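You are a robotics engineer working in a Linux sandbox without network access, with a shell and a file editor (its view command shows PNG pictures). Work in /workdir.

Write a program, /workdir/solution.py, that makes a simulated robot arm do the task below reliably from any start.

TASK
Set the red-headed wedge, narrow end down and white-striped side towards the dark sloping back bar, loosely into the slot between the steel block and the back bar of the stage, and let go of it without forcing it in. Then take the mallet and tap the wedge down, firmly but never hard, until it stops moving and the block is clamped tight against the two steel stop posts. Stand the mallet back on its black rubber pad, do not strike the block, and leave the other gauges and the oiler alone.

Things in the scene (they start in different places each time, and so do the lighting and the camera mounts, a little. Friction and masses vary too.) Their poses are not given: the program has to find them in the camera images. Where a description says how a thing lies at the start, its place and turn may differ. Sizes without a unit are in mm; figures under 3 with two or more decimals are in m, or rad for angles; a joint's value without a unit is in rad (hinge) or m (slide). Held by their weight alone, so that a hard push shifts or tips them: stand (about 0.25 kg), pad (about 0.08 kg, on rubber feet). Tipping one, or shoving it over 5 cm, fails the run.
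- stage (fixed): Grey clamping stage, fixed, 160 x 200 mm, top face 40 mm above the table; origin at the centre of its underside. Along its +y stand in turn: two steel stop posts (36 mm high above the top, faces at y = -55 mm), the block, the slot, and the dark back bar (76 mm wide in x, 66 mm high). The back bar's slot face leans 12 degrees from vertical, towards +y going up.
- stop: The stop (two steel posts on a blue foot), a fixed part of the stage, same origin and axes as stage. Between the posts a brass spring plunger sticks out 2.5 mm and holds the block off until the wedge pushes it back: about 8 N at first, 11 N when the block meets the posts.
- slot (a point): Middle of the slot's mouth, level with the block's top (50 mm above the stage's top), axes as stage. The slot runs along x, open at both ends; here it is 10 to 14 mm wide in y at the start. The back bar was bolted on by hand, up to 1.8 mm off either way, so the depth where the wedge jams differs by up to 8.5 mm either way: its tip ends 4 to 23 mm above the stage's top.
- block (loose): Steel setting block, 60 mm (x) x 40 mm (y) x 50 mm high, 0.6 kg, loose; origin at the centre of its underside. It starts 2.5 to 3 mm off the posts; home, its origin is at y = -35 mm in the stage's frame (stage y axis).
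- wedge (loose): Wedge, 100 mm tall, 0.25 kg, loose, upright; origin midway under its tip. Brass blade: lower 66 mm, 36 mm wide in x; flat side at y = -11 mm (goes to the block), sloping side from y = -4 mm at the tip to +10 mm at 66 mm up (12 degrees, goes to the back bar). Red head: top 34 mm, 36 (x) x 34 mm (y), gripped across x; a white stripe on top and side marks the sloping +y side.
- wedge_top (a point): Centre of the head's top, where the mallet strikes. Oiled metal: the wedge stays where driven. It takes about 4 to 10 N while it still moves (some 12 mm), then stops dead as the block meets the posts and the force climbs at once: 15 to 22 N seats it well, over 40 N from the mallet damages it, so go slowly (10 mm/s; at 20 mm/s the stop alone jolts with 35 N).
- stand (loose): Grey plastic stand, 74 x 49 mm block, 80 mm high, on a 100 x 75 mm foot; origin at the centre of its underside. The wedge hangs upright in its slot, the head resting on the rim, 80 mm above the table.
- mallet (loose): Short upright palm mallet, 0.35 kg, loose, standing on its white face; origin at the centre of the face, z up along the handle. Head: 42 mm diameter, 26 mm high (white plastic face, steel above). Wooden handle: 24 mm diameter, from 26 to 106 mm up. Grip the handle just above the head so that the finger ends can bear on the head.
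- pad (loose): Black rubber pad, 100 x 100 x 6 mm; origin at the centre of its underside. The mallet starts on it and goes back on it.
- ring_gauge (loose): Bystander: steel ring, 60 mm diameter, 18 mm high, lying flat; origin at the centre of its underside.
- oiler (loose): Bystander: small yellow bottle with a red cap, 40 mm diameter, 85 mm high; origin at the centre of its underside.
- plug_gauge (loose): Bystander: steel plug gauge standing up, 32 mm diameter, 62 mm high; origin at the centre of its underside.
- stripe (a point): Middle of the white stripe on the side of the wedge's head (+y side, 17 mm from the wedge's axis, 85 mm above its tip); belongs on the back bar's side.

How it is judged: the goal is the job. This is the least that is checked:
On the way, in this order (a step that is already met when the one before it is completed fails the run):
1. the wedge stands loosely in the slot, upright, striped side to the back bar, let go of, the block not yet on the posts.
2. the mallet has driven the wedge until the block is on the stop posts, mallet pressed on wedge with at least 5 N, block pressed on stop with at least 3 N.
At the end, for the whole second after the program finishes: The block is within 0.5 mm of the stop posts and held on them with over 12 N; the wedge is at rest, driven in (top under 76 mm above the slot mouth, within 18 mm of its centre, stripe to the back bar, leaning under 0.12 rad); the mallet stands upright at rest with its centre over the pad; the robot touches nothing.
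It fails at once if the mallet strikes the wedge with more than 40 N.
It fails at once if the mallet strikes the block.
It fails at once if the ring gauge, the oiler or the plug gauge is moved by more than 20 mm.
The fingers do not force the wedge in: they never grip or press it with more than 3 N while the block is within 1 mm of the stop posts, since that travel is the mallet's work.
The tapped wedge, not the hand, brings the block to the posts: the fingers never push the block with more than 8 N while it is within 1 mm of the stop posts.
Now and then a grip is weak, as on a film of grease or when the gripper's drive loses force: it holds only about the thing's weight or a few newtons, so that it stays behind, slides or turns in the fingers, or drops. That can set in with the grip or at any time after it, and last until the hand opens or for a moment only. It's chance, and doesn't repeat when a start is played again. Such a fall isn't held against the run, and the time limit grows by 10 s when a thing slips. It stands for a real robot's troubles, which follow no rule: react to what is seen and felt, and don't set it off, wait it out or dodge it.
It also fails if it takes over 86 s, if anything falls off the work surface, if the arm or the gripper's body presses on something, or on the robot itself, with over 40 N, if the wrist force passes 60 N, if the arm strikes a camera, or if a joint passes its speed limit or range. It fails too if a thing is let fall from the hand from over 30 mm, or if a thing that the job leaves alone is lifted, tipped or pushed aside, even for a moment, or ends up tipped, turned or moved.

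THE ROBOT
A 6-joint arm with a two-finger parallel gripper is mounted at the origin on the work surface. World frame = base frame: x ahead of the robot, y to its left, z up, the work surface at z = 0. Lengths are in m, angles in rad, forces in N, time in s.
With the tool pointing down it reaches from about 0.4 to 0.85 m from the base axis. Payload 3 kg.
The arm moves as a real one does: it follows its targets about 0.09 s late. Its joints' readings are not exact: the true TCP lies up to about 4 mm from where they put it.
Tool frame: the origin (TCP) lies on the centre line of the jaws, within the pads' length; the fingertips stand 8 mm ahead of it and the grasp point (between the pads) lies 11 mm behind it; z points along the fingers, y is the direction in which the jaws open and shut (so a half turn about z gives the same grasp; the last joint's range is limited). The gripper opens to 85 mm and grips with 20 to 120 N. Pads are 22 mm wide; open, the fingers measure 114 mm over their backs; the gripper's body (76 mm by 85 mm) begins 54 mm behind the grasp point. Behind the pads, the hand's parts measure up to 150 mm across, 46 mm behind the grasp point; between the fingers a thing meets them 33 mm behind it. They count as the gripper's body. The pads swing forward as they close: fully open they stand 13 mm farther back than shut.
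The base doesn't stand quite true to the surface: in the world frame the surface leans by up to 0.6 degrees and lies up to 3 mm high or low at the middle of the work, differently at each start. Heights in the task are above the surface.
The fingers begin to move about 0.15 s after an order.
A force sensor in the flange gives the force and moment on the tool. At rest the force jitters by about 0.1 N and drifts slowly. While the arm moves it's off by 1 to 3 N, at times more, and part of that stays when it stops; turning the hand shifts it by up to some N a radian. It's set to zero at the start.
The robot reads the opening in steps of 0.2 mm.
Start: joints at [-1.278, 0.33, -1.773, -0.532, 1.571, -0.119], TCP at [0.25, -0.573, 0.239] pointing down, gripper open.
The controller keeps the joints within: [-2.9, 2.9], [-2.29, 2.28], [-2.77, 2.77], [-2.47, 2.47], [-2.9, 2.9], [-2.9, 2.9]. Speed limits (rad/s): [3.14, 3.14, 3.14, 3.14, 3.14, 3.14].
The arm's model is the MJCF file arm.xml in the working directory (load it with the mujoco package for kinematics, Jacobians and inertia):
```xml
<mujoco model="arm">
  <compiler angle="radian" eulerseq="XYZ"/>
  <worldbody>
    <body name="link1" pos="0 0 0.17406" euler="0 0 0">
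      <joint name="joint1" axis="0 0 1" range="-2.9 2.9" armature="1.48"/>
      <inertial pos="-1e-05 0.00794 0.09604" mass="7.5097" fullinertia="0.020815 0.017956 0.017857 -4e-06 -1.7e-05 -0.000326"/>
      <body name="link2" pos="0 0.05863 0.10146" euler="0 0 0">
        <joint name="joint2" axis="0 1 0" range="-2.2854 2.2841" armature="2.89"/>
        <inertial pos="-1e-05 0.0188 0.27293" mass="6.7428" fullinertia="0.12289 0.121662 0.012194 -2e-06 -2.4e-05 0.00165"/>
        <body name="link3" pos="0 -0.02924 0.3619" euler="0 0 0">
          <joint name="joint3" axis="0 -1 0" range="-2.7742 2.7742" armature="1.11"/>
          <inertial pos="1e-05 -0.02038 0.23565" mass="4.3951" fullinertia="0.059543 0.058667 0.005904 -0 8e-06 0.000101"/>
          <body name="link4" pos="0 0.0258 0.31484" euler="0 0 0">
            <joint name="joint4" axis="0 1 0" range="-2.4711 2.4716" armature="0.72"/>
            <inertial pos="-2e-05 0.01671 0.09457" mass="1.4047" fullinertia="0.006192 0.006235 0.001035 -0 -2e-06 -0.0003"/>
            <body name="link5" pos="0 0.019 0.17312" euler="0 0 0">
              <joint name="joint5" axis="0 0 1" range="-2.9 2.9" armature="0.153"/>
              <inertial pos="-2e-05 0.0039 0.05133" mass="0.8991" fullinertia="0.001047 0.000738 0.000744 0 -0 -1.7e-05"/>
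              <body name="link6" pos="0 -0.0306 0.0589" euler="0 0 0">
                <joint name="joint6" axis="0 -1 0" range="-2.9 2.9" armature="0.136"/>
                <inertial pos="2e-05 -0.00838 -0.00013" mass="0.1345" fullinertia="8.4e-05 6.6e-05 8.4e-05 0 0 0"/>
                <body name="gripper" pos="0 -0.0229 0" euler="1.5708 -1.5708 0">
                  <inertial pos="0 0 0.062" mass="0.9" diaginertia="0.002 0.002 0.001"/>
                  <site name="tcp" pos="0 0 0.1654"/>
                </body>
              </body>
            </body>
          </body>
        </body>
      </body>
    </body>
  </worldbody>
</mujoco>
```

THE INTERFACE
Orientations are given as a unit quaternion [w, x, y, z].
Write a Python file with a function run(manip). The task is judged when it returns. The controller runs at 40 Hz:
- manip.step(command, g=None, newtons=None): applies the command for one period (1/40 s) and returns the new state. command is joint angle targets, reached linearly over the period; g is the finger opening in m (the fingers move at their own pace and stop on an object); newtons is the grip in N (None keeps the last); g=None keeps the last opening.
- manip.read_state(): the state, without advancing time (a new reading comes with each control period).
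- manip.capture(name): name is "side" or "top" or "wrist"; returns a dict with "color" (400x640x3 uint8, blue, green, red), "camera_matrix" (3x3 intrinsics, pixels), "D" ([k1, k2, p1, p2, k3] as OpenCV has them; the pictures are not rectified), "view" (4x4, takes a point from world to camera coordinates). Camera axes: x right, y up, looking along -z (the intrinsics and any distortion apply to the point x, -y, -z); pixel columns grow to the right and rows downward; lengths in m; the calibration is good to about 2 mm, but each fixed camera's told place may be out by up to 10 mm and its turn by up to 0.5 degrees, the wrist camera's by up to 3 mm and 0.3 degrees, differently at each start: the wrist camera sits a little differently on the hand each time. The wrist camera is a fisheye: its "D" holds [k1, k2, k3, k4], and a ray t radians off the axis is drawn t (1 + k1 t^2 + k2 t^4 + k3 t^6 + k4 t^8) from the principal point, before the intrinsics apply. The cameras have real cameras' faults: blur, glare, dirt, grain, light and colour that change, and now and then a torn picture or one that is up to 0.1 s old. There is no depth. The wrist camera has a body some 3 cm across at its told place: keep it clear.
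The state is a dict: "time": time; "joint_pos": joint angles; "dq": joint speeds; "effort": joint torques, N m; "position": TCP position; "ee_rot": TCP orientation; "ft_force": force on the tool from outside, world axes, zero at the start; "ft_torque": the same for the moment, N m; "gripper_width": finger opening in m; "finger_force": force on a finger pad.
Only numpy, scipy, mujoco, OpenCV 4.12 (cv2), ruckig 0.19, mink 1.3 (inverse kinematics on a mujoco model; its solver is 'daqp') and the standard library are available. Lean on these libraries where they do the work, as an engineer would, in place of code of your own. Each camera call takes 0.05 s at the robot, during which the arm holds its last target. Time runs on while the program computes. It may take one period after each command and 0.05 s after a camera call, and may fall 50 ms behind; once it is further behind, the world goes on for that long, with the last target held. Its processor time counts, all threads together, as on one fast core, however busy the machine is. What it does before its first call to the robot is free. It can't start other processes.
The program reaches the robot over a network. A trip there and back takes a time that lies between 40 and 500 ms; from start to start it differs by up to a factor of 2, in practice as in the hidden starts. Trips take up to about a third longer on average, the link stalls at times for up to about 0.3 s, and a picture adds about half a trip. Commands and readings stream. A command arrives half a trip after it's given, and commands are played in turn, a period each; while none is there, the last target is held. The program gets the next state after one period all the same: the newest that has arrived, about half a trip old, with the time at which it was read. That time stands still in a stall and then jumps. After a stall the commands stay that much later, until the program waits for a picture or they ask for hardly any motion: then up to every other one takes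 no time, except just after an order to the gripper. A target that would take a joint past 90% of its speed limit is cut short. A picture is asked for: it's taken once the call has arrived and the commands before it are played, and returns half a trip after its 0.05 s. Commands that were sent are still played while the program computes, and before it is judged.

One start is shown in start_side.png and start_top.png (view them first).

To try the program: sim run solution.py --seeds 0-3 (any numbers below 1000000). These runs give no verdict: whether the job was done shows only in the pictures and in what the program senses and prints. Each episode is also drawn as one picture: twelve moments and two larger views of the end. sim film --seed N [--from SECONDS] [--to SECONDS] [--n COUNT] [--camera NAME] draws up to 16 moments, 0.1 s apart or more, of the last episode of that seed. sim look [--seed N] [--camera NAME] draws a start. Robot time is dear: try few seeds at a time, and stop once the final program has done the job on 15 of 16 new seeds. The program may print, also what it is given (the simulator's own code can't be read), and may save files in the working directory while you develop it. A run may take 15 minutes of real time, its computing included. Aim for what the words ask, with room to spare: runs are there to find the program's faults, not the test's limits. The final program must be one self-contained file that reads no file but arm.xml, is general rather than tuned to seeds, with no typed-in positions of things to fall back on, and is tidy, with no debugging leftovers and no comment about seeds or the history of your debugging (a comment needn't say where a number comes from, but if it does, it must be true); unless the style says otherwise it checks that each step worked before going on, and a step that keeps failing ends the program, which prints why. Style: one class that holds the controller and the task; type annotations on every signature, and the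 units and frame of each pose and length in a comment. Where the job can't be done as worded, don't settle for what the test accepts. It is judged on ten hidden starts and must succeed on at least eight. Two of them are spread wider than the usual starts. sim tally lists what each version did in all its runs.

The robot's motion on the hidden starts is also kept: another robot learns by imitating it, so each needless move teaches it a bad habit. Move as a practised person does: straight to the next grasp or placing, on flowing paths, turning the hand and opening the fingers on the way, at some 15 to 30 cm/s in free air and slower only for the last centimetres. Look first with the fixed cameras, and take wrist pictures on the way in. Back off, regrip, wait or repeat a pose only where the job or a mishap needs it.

View /workdir/start_side.png

View /workdir/start_top.png

```bash
cd /workdir; ls -la; sim --help; sim run --help; sim look --help; sim film --help; nproc; python -V
```

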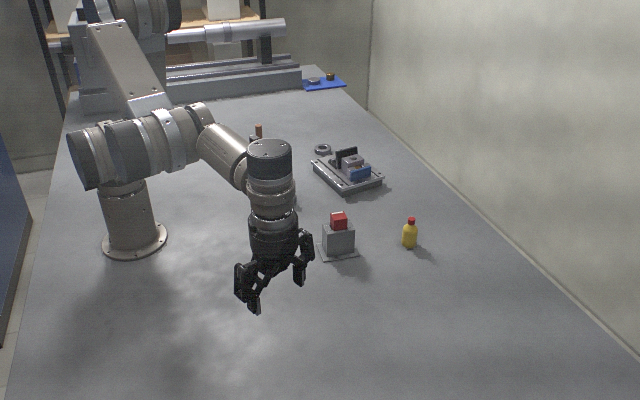

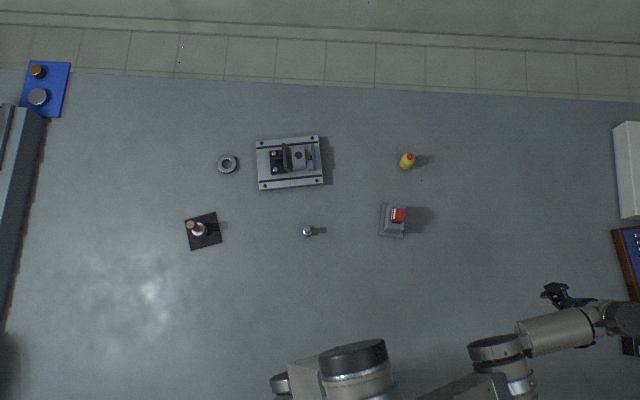

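```text
total 796
drwxr-xr-x  3 agent agent   4096 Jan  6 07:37 .
drwxr-xr-x 23 root  root    4096 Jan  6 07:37 ..
-rw-r--r--  1 agent agent   2090 Jan  1  1970 arm.xml
drwxr-xr-x  2 agent agent   4096 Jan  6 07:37 pics
-rw-r--r--  1 agent agent 411052 Jan  1  1970 start_side.png
-rw-r--r--  1 agent agent 381949 Jan  1  1970 start_top.png
usage: sim [-h] {run,look,film,tally} ...

positional arguments:
  {run,look,film,tally}

options:
  -h, --help            show this help message and exit
usage: sim run [-h] [--seeds SEEDS] [--film] program

positional arguments:
  program

options:
  -h, --help     show this help message and exit
  --seeds SEEDS
  --film
usage: sim look [-h] [--seed SEED] [--camera CAMERA]

options:
  -h, --help       show this help message and exit
  --seed SEED
  --camera CAMERA
usage: sim film [-h] [--seed SEED] [--from START] [--to STOP] [--n N]
                [--camera CAMERA]

options:
  -h, --help       show this help message and exit
  --seed SEED
  --from START
  --to STOP
  --n N
  --camera CAMERA
4
Python 3.13.15
```

```bash
cd /workdir; ls pics; sim look --seed 1; sim look --seed 2 --camera wrist; sim look --seed 3 --camera top; ls pics; sim tally; python -c "import matplotlib, PIL"; pip list 2>/dev/null
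```

```text
picture: /workdir/pics/look_1.png
picture: /workdir/pics/look_2.png
picture: /workdir/pics/look_3.png
look_1.png
look_2.png
look_3.png
no runs yet
Traceback (most recent call last):
  File "<string>", line 1, in <module>
    import matplotlib, PIL
ModuleNotFoundError: No module named 'matplotlib'
```

View /workdir/pics/look_1.png

View /workdir/pics/look_2.png

View /workdir/pics/look_3.png

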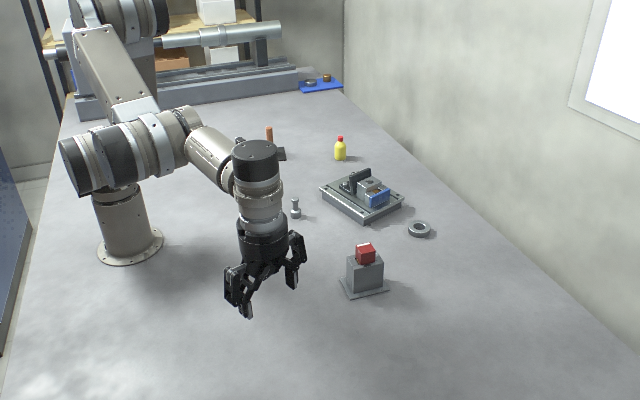

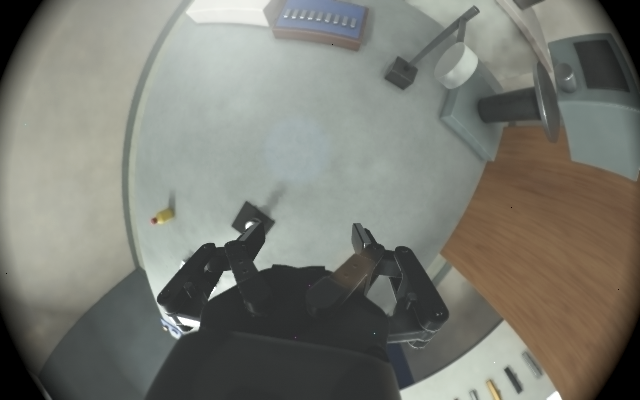

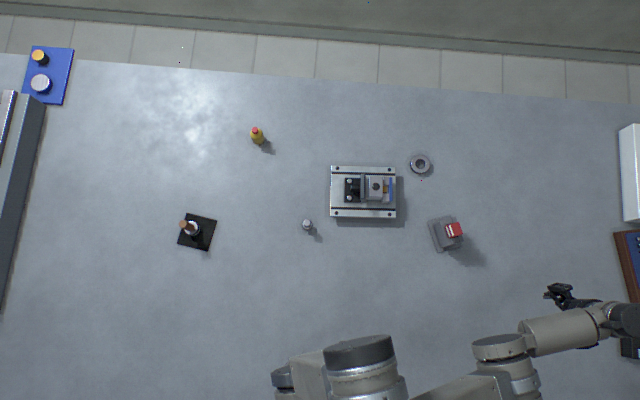

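```bash
cd /workdir; mkdir -p data; cat > cap.py <<'E'
import pickle, time, os, numpy as np
def run(manip):
    s=manip.read_state(); print(s)
    out={'s':s}
    for n in ['top','side','wrist']:
        out[n]=manip.capture(n); print(n, manip.read_state()['time'])
        print({k:v for k,v in out[n].items() if k!='color'})
    out['top2']=manip.capture('top')
    k=len([f for f in os.listdir('data') if f.startswith('start')])
    pickle.dump(out,open(f'data/start{k}_{os.getpid()}.pkl','wb'))
E
time sim run cap.py --seeds 0; ls data
```

```text
seed 0: ran (1.84 s)
  peaks (forces smoothed over 0.04 s; joint_speed as a share of its limit): {'wrist_N': 0.02, 'joint_speed': 0.0}
  printed:
    {'time': 0.0, 'joint_pos': array([-1.27797982,  0.33037347, -1.77324253, -0.53166353,  1.57080069,
           -0.11905322]), 'dq': array([ 0.00037752, -0.00019741, -0.00089584, -0.00068186, -0.0007952 ,
            0.00021763]), 'effort': array([-6.61656495e-02, -4.92536020e+01,  2.81312347e+01, -5.67769363e+00,
           -9.49552130e-03,  1.33538201e-02]), 'position': array([ 0.25010051, -0.57254098,  0.23875336]), 'ee_rot': array([-3.73419531e-04,  8.36756514e-01, -5.47574837e-01, -4.41285085e-04]), 'ft_force': array([0., 0., 0.]), 'ft_torque': array([-3.60222632e-05, -5.06844752e-04,  3.06595662e-04]), 'finger_force': 0.0, 'gripper_width': 0.085426}
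    top 0.1167
    {'camera_matrix': array([[429.355,   0.   , 319.985],
           [  0.   , 429.355, 201.26 ],
           [  0.   ,   0.   ,   1.   ]]), 'D': array([0., 0., 0., 0., 0.]), 'view': array([[-2.58226420e-02, -9.99633429e-01, -8.13621453e-03,
            -8.85093997e-04],
           [ 9.74366363e-01, -2.69877688e-02,  2.23342454e-01,
            -5.44984212e-01],
           [-2.23480161e-01, -2.16036154e-03,  9.74706084e-01,
            -1.20212666e+00],
           [ 0.00000000e+00,  0.00000000e+00,  0.00000000e+00,
             1.00000000e+00]])}
    side 0.2417
    {'camera_matrix': array([[489.59,   0.  , 316.41],
           [  0.  , 489.59, 177.19],
           [  0.  ,   0.  ,   1.  ]]), 'D': array([0., 0., 0., 0., 0.]), 'view': array([[ 0.94734492, -0.32020471,  0.00255847, -0.51105572],
           [ 0.15753579,  0.47300544,  0.8668612 , -0.15888359],
           [-0.27878321, -0.8208135 ,  0.498543  , -1.31798721],
           [ 0.        ,  0.        ,  0.        ,  1.        ]])}
    wrist 0.3833
    {'camera_matrix': array([[152.5 ,   0.  , 320.5 ],
           [  0.  , 152.2 , 197.15],
           [  0.  ,   0.  ,   1.  ]]), 'D': array([ 0.1013, -0.0175,  0.    ,  0.    ]), 'view': array([[-9.17228001e-01, -3.98362639e-01, -4.49004928e-05,
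            -1.21888582e-02],
           [ 3.83613334e-01, -8.83237402e-01, -2.69689639e-01,
            -5.67317749e-01],
           [ 1.07394619e-01, -2.47384113e-01,  9.62947297e-01,
            -5.46503344e-01],
           [ 0.00000000e+00,  0.00000000e+00,  0.00000000e+00,
             1.00000000e+00]])}
1 run
start0_1090.pkl

real	0m3.957s
user	0m0.031s
sys	0m0.004s
```

```bash
cd /workdir; cat > cap.py <<'E'
import pickle, time, os, numpy as np
def run(manip):
    s=manip.read_state()
    out={'s':s}
    for n in ['top','side','wrist']:
        out[n]=manip.capture(n)
    k=f"{out['top']['view'][0,0]:.5f}"
    print(k, manip.read_state()['time'])
    pickle.dump(out,open(f'data/start_{k}.pkl','wb'))
E
rm data/*; sim run cap.py --seeds 0-15 | tee log_cap.txt | grep -v peaks; 
python - <<'E'
import re,os
t=open('log_cap.txt').read()
for m in re.finditer(r'seed (\d+):.*?printed:\s+(\S+)',t,re.S):
    os.rename(f'data/start_{m[2]}.pkl',f'data/s{m[1]}.pkl')
import pickle,cv2,numpy as np
ims=[pickle.load(open(f'data/s{i}.pkl','rb'))['top']['color'][80:320,120:540] for i in range(16)]
cv2.imwrite('pics/m.png',np.vstack([np.hstack(ims[i*4:i*4+4]) for i in range(4)]))
ims=[pickle.load(open(f'data/s{i}.pkl','rb'))['side']['color'][90:330,150:570] for i in range(16)]
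cv2.imwrite('pics/m2.png',np.vstack([np.hstack(ims[i*4:i*4+4]) for i in range(4)]))
E
```

View /workdir/pics/m.png

View /workdir/pics/m2.png

```text
seed 0: ran (1.71 s)
  printed:
    -0.02582 0.3833
seed 1: ran (1.73 s)
  printed:
    -0.03759 0.4083
seed 2: ran (1.71 s)
  printed:
    -0.09162 0.3833
seed 3: ran (1.64 s)
  printed:
    0.08514 0.325
seed 4: ran (1.64 s)
  printed:
    0.07611 0.325
seed 5: ran (1.72 s)
  printed:
    -0.09713 0.3917
seed 6: ran (1.63 s)
  printed:
    0.02269 0.3167
seed 7: ran (1.64 s)
  printed:
    0.09840 0.325
seed 8: ran (1.68 s)
  printed:
    -0.08684 0.3583
seed 9: ran (1.71 s)
  printed:
    -0.04473 0.3833
seed 10: ran (1.63 s)
  printed:
    0.02470 0.3167
seed 11: ran (1.64 s)
  printed:
    0.05273 0.325
seed 12: ran (1.63 s)
  printed:
    -0.07156 0.3167
seed 13: ran (1.65 s)
  printed:
    -0.00265 0.3333
seed 14: ran (1.65 s)
  printed:
    0.02475 0.3333
seed 15: ran (1.63 s)
  printed:
    0.03592 0.3167
16 run
```

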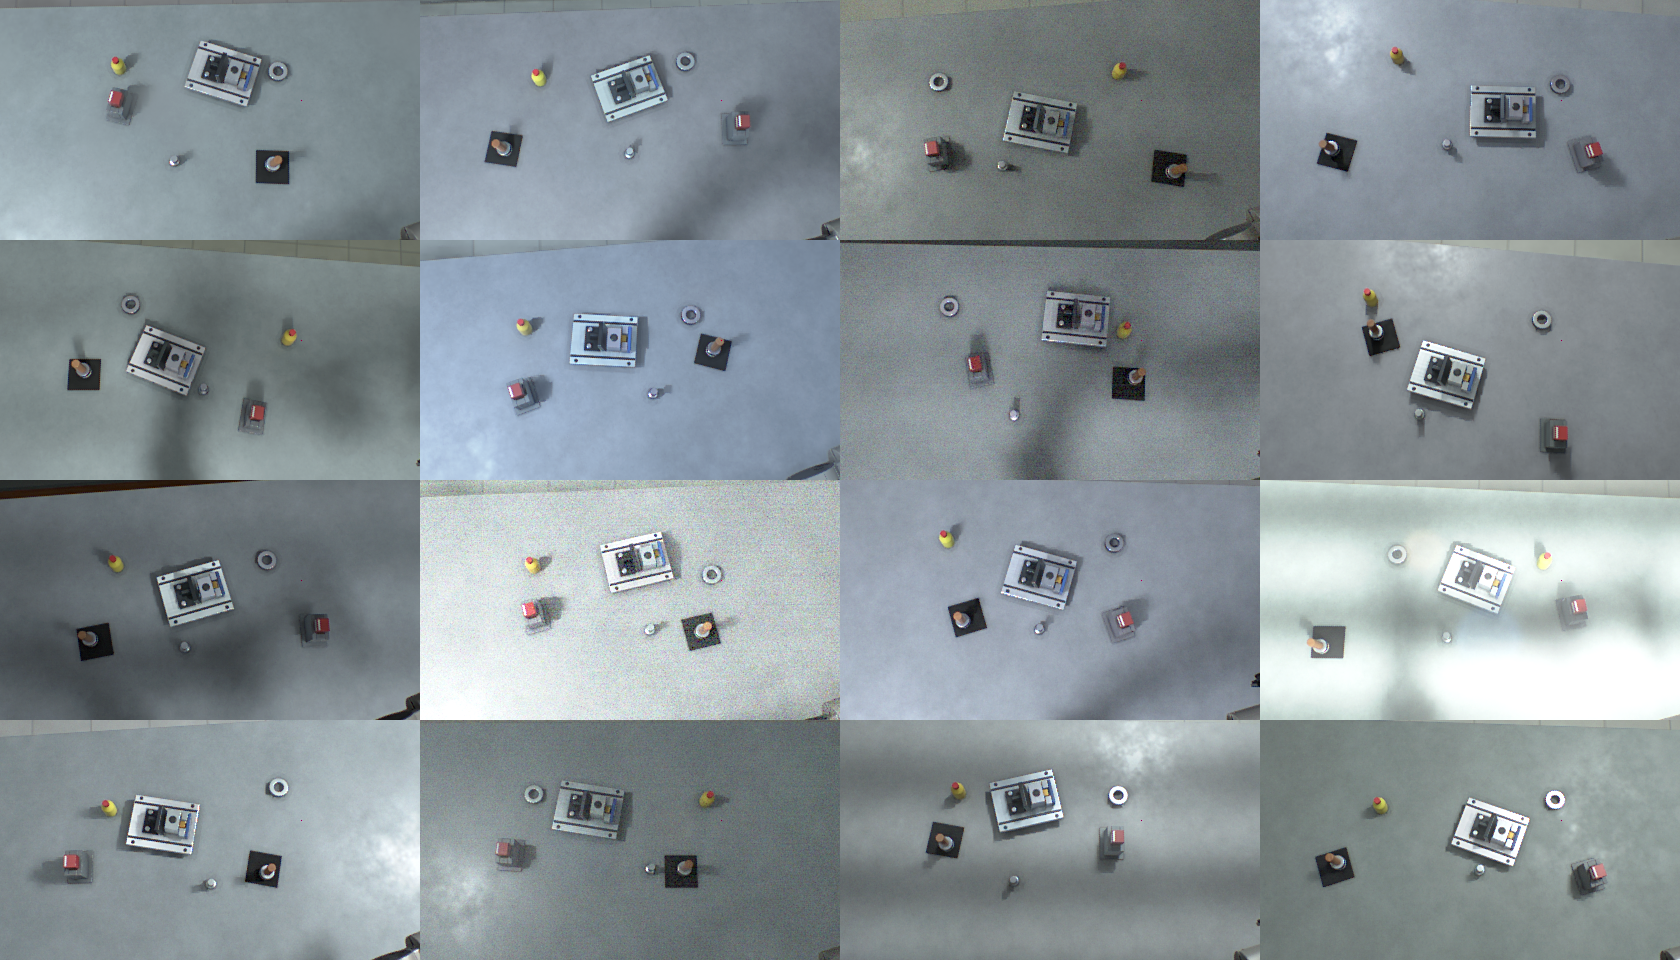

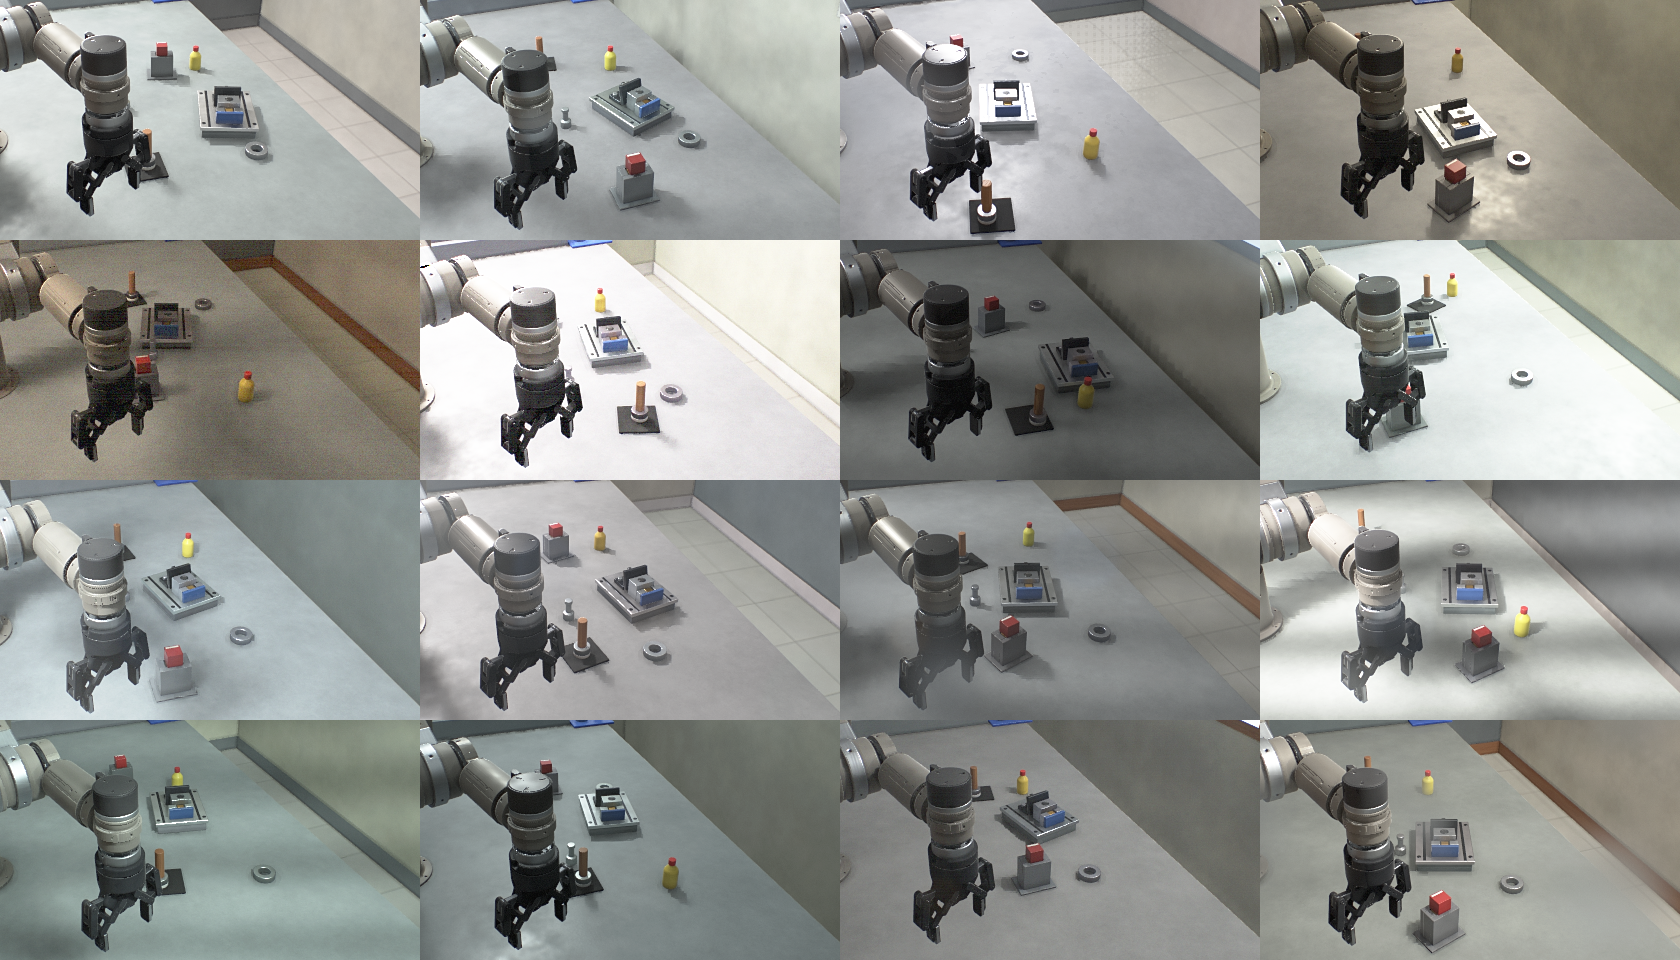

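```bash
cd /workdir; python - <<'E'
import pickle,cv2,numpy as np
np.set_printoptions(precision=4,suppress=True)
from scipy.spatial.transform import Rotation as R
for i in range(16):
    d=pickle.load(open(f'data/s{i}.pkl','rb'))
    s=d['s'];T=np.eye(4);T[:3,:3]=R.from_quat(s['ee_rot'],scalar_first=True).as_matrix();T[:3,3]=s['position']
    C=np.linalg.inv(T)@np.linalg.inv(d['wrist']['view'])
    print(i,C[:3,3],R.from_matrix(C[:3,:3]).as_euler('xyz',degrees=True),np.linalg.inv(d['top']['view'])[:3,3],np.linalg.inv(d['side']['view'])[:3,3],d['top']['camera_matrix'][0,0],d['wrist']['camera_matrix'][0], d['top']['D'])
print(C)
cr=[]
for i,(x,y) in [(0,(343,153)),(3,(363,192)),(9,(335,162)),(11,(336,177))]:
    im=pickle.load(open(f'data/s{i}.pkl','rb'))['top']['color']
    cr.append(cv2.resize(im[y-50:y+50,x-50:x+50],None,fx=4.5,fy=4.5,interpolation=cv2.INTER_CUBIC))
c2=[]
for i,(x,y) in [(0,(378,200)),(1,(362,195)),(8,(332,205)),(15,(335,218))]:
    im=pickle.load(open(f'data/s{i}.pkl','rb'))['side']['color']
    c2.append(cv2.resize(im[y-50:y+50,x-50:x+50],None,fx=4.5,fy=4.5,interpolation=cv2.INTER_CUBIC))
cv2.imwrite('pics/m.png',np.vstack([np.hstack(cr),np.hstack(c2)]))
E
```

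View /workdir/pics/m.png

```text
0 [ 0.0687  0.0137 -0.1346] [164.42     0.0054  90.1225] [ 0.2623 -0.0182  1.2934] [ 0.1417 -1.1703  0.7961] 429.355 [152.5   0.  320.5] [0. 0. 0. 0. 0.]
1 [ 0.0687  0.0137 -0.1346] [164.4218   0.006   90.1202] [0.2496 0.0015 1.3115] [ 0.1477 -1.1512  0.8195] 429.355 [152.5   0.  320.5] [0. 0. 0. 0. 0.]
2 [ 0.0687  0.0137 -0.1346] [164.4223   0.0045  90.121 ] [0.2512 0.0062 1.3197] [ 0.1376 -1.1519  0.8295] 429.355 [152.5   0.  320.5] [0. 0. 0. 0. 0.]
3 [ 0.0687  0.0137 -0.1346] [164.4229   0.0081  90.1215] [ 0.2541 -0.0042  1.3135] [ 0.1131 -1.1405  0.7927] 429.355 [152.5   0.  320.5] [0. 0. 0. 0. 0.]
4 [ 0.0687  0.0137 -0.1346] [164.4235   0.0065  90.1213] [ 0.2498 -0.0098  1.3133] [ 0.1609 -1.1798  0.8375] 429.355 [152.5   0.  320.5] [0. 0. 0. 0. 0.]
5 [ 0.0687  0.0137 -0.1346] [164.4191   0.0063  90.1235] [ 0.2529 -0.0004  1.2977] [ 0.1212 -1.1616  0.8113] 429.355 [152.5   0.  320.5] [0. 0. 0. 0. 0.]
6 [ 0.0687  0.0136 -0.1346] [164.4208   0.0039  90.1178] [ 0.287  -0.0165  1.3078] [ 0.146  -1.1615  0.8197] 429.355 [152.5   0.  320.5] [0. 0. 0. 0. 0.]
7 [ 0.0687  0.0137 -0.1346] [164.4205   0.0062  90.1213] [ 0.2308 -0.0207  1.293 ] [ 0.1191 -1.1739  0.812 ] 429.355 [152.5   0.  320.5] [0. 0. 0. 0. 0.]
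8 [ 0.0687  0.0137 -0.1346] [164.4252   0.0077  90.1189] [0.2766 0.0071 1.3097] [ 0.1569 -1.165   0.8441] 429.355 [152.5   0.  320.5] [0. 0. 0. 0. 0.]
9 [ 0.0687  0.0137 -0.1346] [164.4215   0.004   90.1218] [0.2635 0.006  1.3164] [ 0.1595 -1.1451  0.827 ] 429.355 [152.5   0.  320.5] [0. 0. 0. 0. 0.]
10 [ 0.0687  0.0137 -0.1346] [164.4251   0.0071  90.1221] [ 0.2879 -0.0155  1.3218] [ 0.1619 -1.1453  0.8398] 429.355 [152.5   0.  320.5] [0. 0. 0. 0. 0.]
11 [ 0.0687  0.0137 -0.1346] [164.4206   0.0066  90.1207] [ 0.2414 -0.0041  1.3171] [ 0.1465 -1.1656  0.8464] 429.355 [152.5   0.  320.5] [0. 0. 0. 0. 0.]
12 [ 0.0687  0.0137 -0.1346] [164.4228   0.007   90.1218] [0.2496 0.015  1.3007] [ 0.1178 -1.142   0.8404] 429.355 [152.5   0.  320.5] [0. 0. 0. 0. 0.]
13 [ 0.0687  0.0137 -0.1346] [164.422    0.0061  90.1222] [ 0.2844 -0.0056  1.3198] [ 0.1343 -1.1627  0.8341] 429.355 [152.5   0.  320.5] [0. 0. 0. 0. 0.]
14 [ 0.0687  0.0137 -0.1347] [164.4258   0.0106  90.1189] [0.2663 0.0078 1.3069] [ 0.1285 -1.1658  0.8209] 429.355 [152.5   0.  320.5] [0. 0. 0. 0. 0.]
15 [ 0.0687  0.0136 -0.1346] [164.424    0.0058  90.1189] [ 0.249  -0.0068  1.314 ] [ 0.1346 -1.1584  0.8189] 429.355 [152.5   0.  320.5] [0. 0. 0. 0. 0.]
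[[-0.0021  0.9633  0.2685  0.0687]
 [ 1.      0.002   0.0005  0.0136]
 [-0.0001  0.2685 -0.9633 -0.1346]
 [ 0.      0.      0.      1.    ]]
```

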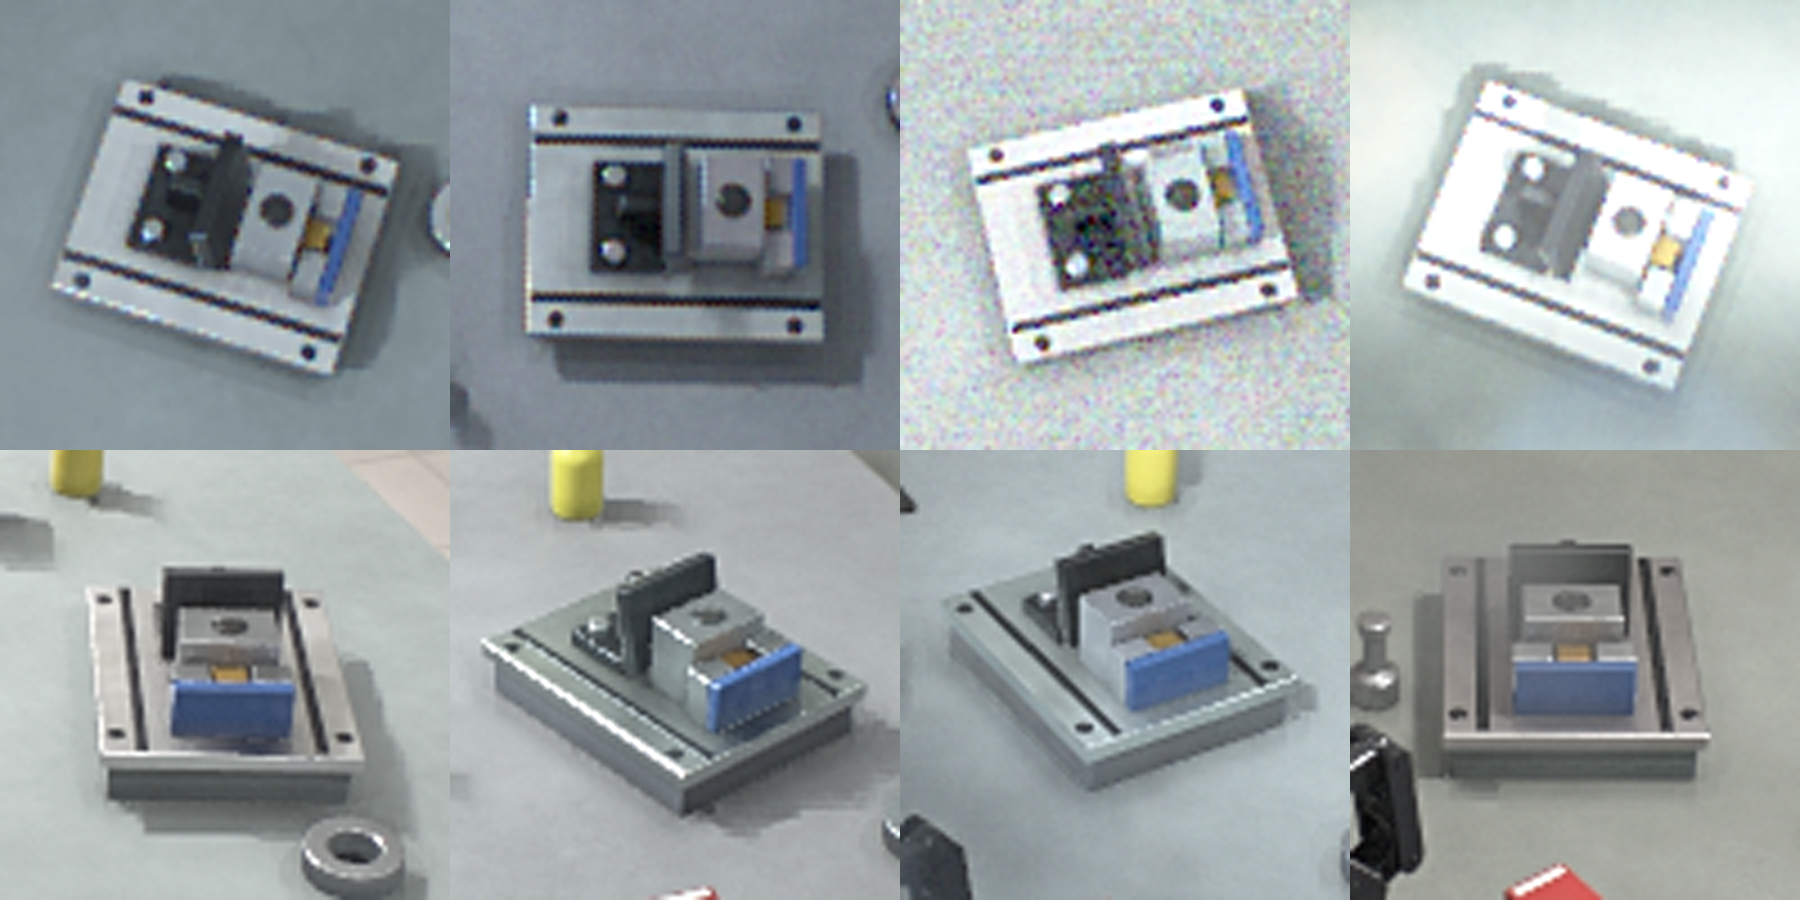

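```bash
cd /workdir; cat > dv.py <<'E'
import pickle,cv2,numpy as np
from scipy.spatial.transform import Rotation as R
np.set_printoptions(precision=4,suppress=True,linewidth=160)
def project(pic,P):
    V=pic['view'];c=(P@V[:3,:3].T+V[:3,3])*[1,-1,-1];K=pic['camera_matrix'];D=pic['D']
    if len(D)==4:
        r=np.hypot(c[...,0],c[...,1])+1e-12;t=np.arctan2(r,c[...,2]);t2=t*t
        s=t*(1+t2*(D[0]+t2*(D[1]+t2*(D[2]+t2*D[3]))))/r
    else: s=1/c[...,2]
    return np.stack([c[...,0]*s*K[0,0]+K[0,2],c[...,1]*s*K[1,1]+K[1,2]],-1)
def rect(pic,T,xr,yr,z,res,interp=cv2.INTER_LINEAR):
    xs=np.arange(xr[0],xr[1],res);ys=np.arange(yr[0],yr[1],res)
    X,Y=np.meshgrid(xs,ys,indexing='ij')
    P=np.stack([X,Y,np.full_like(X,z)],-1)@T[:3,:3].T+T[:3,3]
    uv=project(pic,P).astype(np.float32)
    return cv2.remap(pic['color'],uv[...,0],uv[...,1],interp)
def load(f): return pickle.load(open(f,'rb'))
E
python - <<'E'
from dv import *
ims=[];i2=[]
for i in range(16):
    p=load(f'data/s{i}.pkl')['top']
    im=rect(p,np.eye(4),(.3,.9),(-.5,.5),.04,.0025)
    f=cv2.GaussianBlur(im,(0,0),1.0).astype(np.float32)
    f=f/np.median(f.reshape(-1,3),0)
    b,g,r=cv2.split(f);s=b+g+r+.3
    red=(r-np.maximum(g,b)-np.abs(g-b)*.5)/s; blue=(b-r)/s; yel=(np.minimum(r,g)-b)/s
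    ims.append(np.clip(np.dstack([blue,yel,red])*1000,0,255).astype(np.uint8))
cv2.imwrite('pics/m.png',np.vstack([np.hstack(ims[i*4:i*4+4]) for i in range(4)]))
cr=[]
for i in range(16):
    p=load(f'data/s{i}.pkl')['top']
    r=cv2.GaussianBlur(ims[i][...,2],(0,0),4);a,b=np.unravel_index(r.argmax(),r.shape)
    x,y=.3+a*.0025,-.5+b*.0025;print(i,x,y)
    cr.append(rect(p,np.eye(4),(x-.07,x+.07),(y-.07,y+.07),.04,.0007,cv2.INTER_CUBIC)[:200,:200])
cv2.imwrite('pics/m2.png',np.vstack([np.hstack(cr[i*8:i*8+8]) for i in range(2)]))
E
```

View /workdir/pics/m.png

View /workdir/pics/m2.png

```text
0 0.63 0.23750000000000004
1 0.5225 -0.375
2 0.4975 0.31500000000000006
3 0.4775 -0.405
4 0.40249999999999997 -0.175
5 0.4775 0.30000000000000004
6 0.54 0.1775
7 0.3625 -0.305
8 0.4425 -0.39
9 0.5475 0.26750000000000007
10 0.4775 -0.27749999999999997
11 0.5449999999999999 -0.36
12 0.5075000000000001 0.375
13 0.7 -0.275
14 0.6925 0.26
15 0.45499999999999996 -0.4075
```

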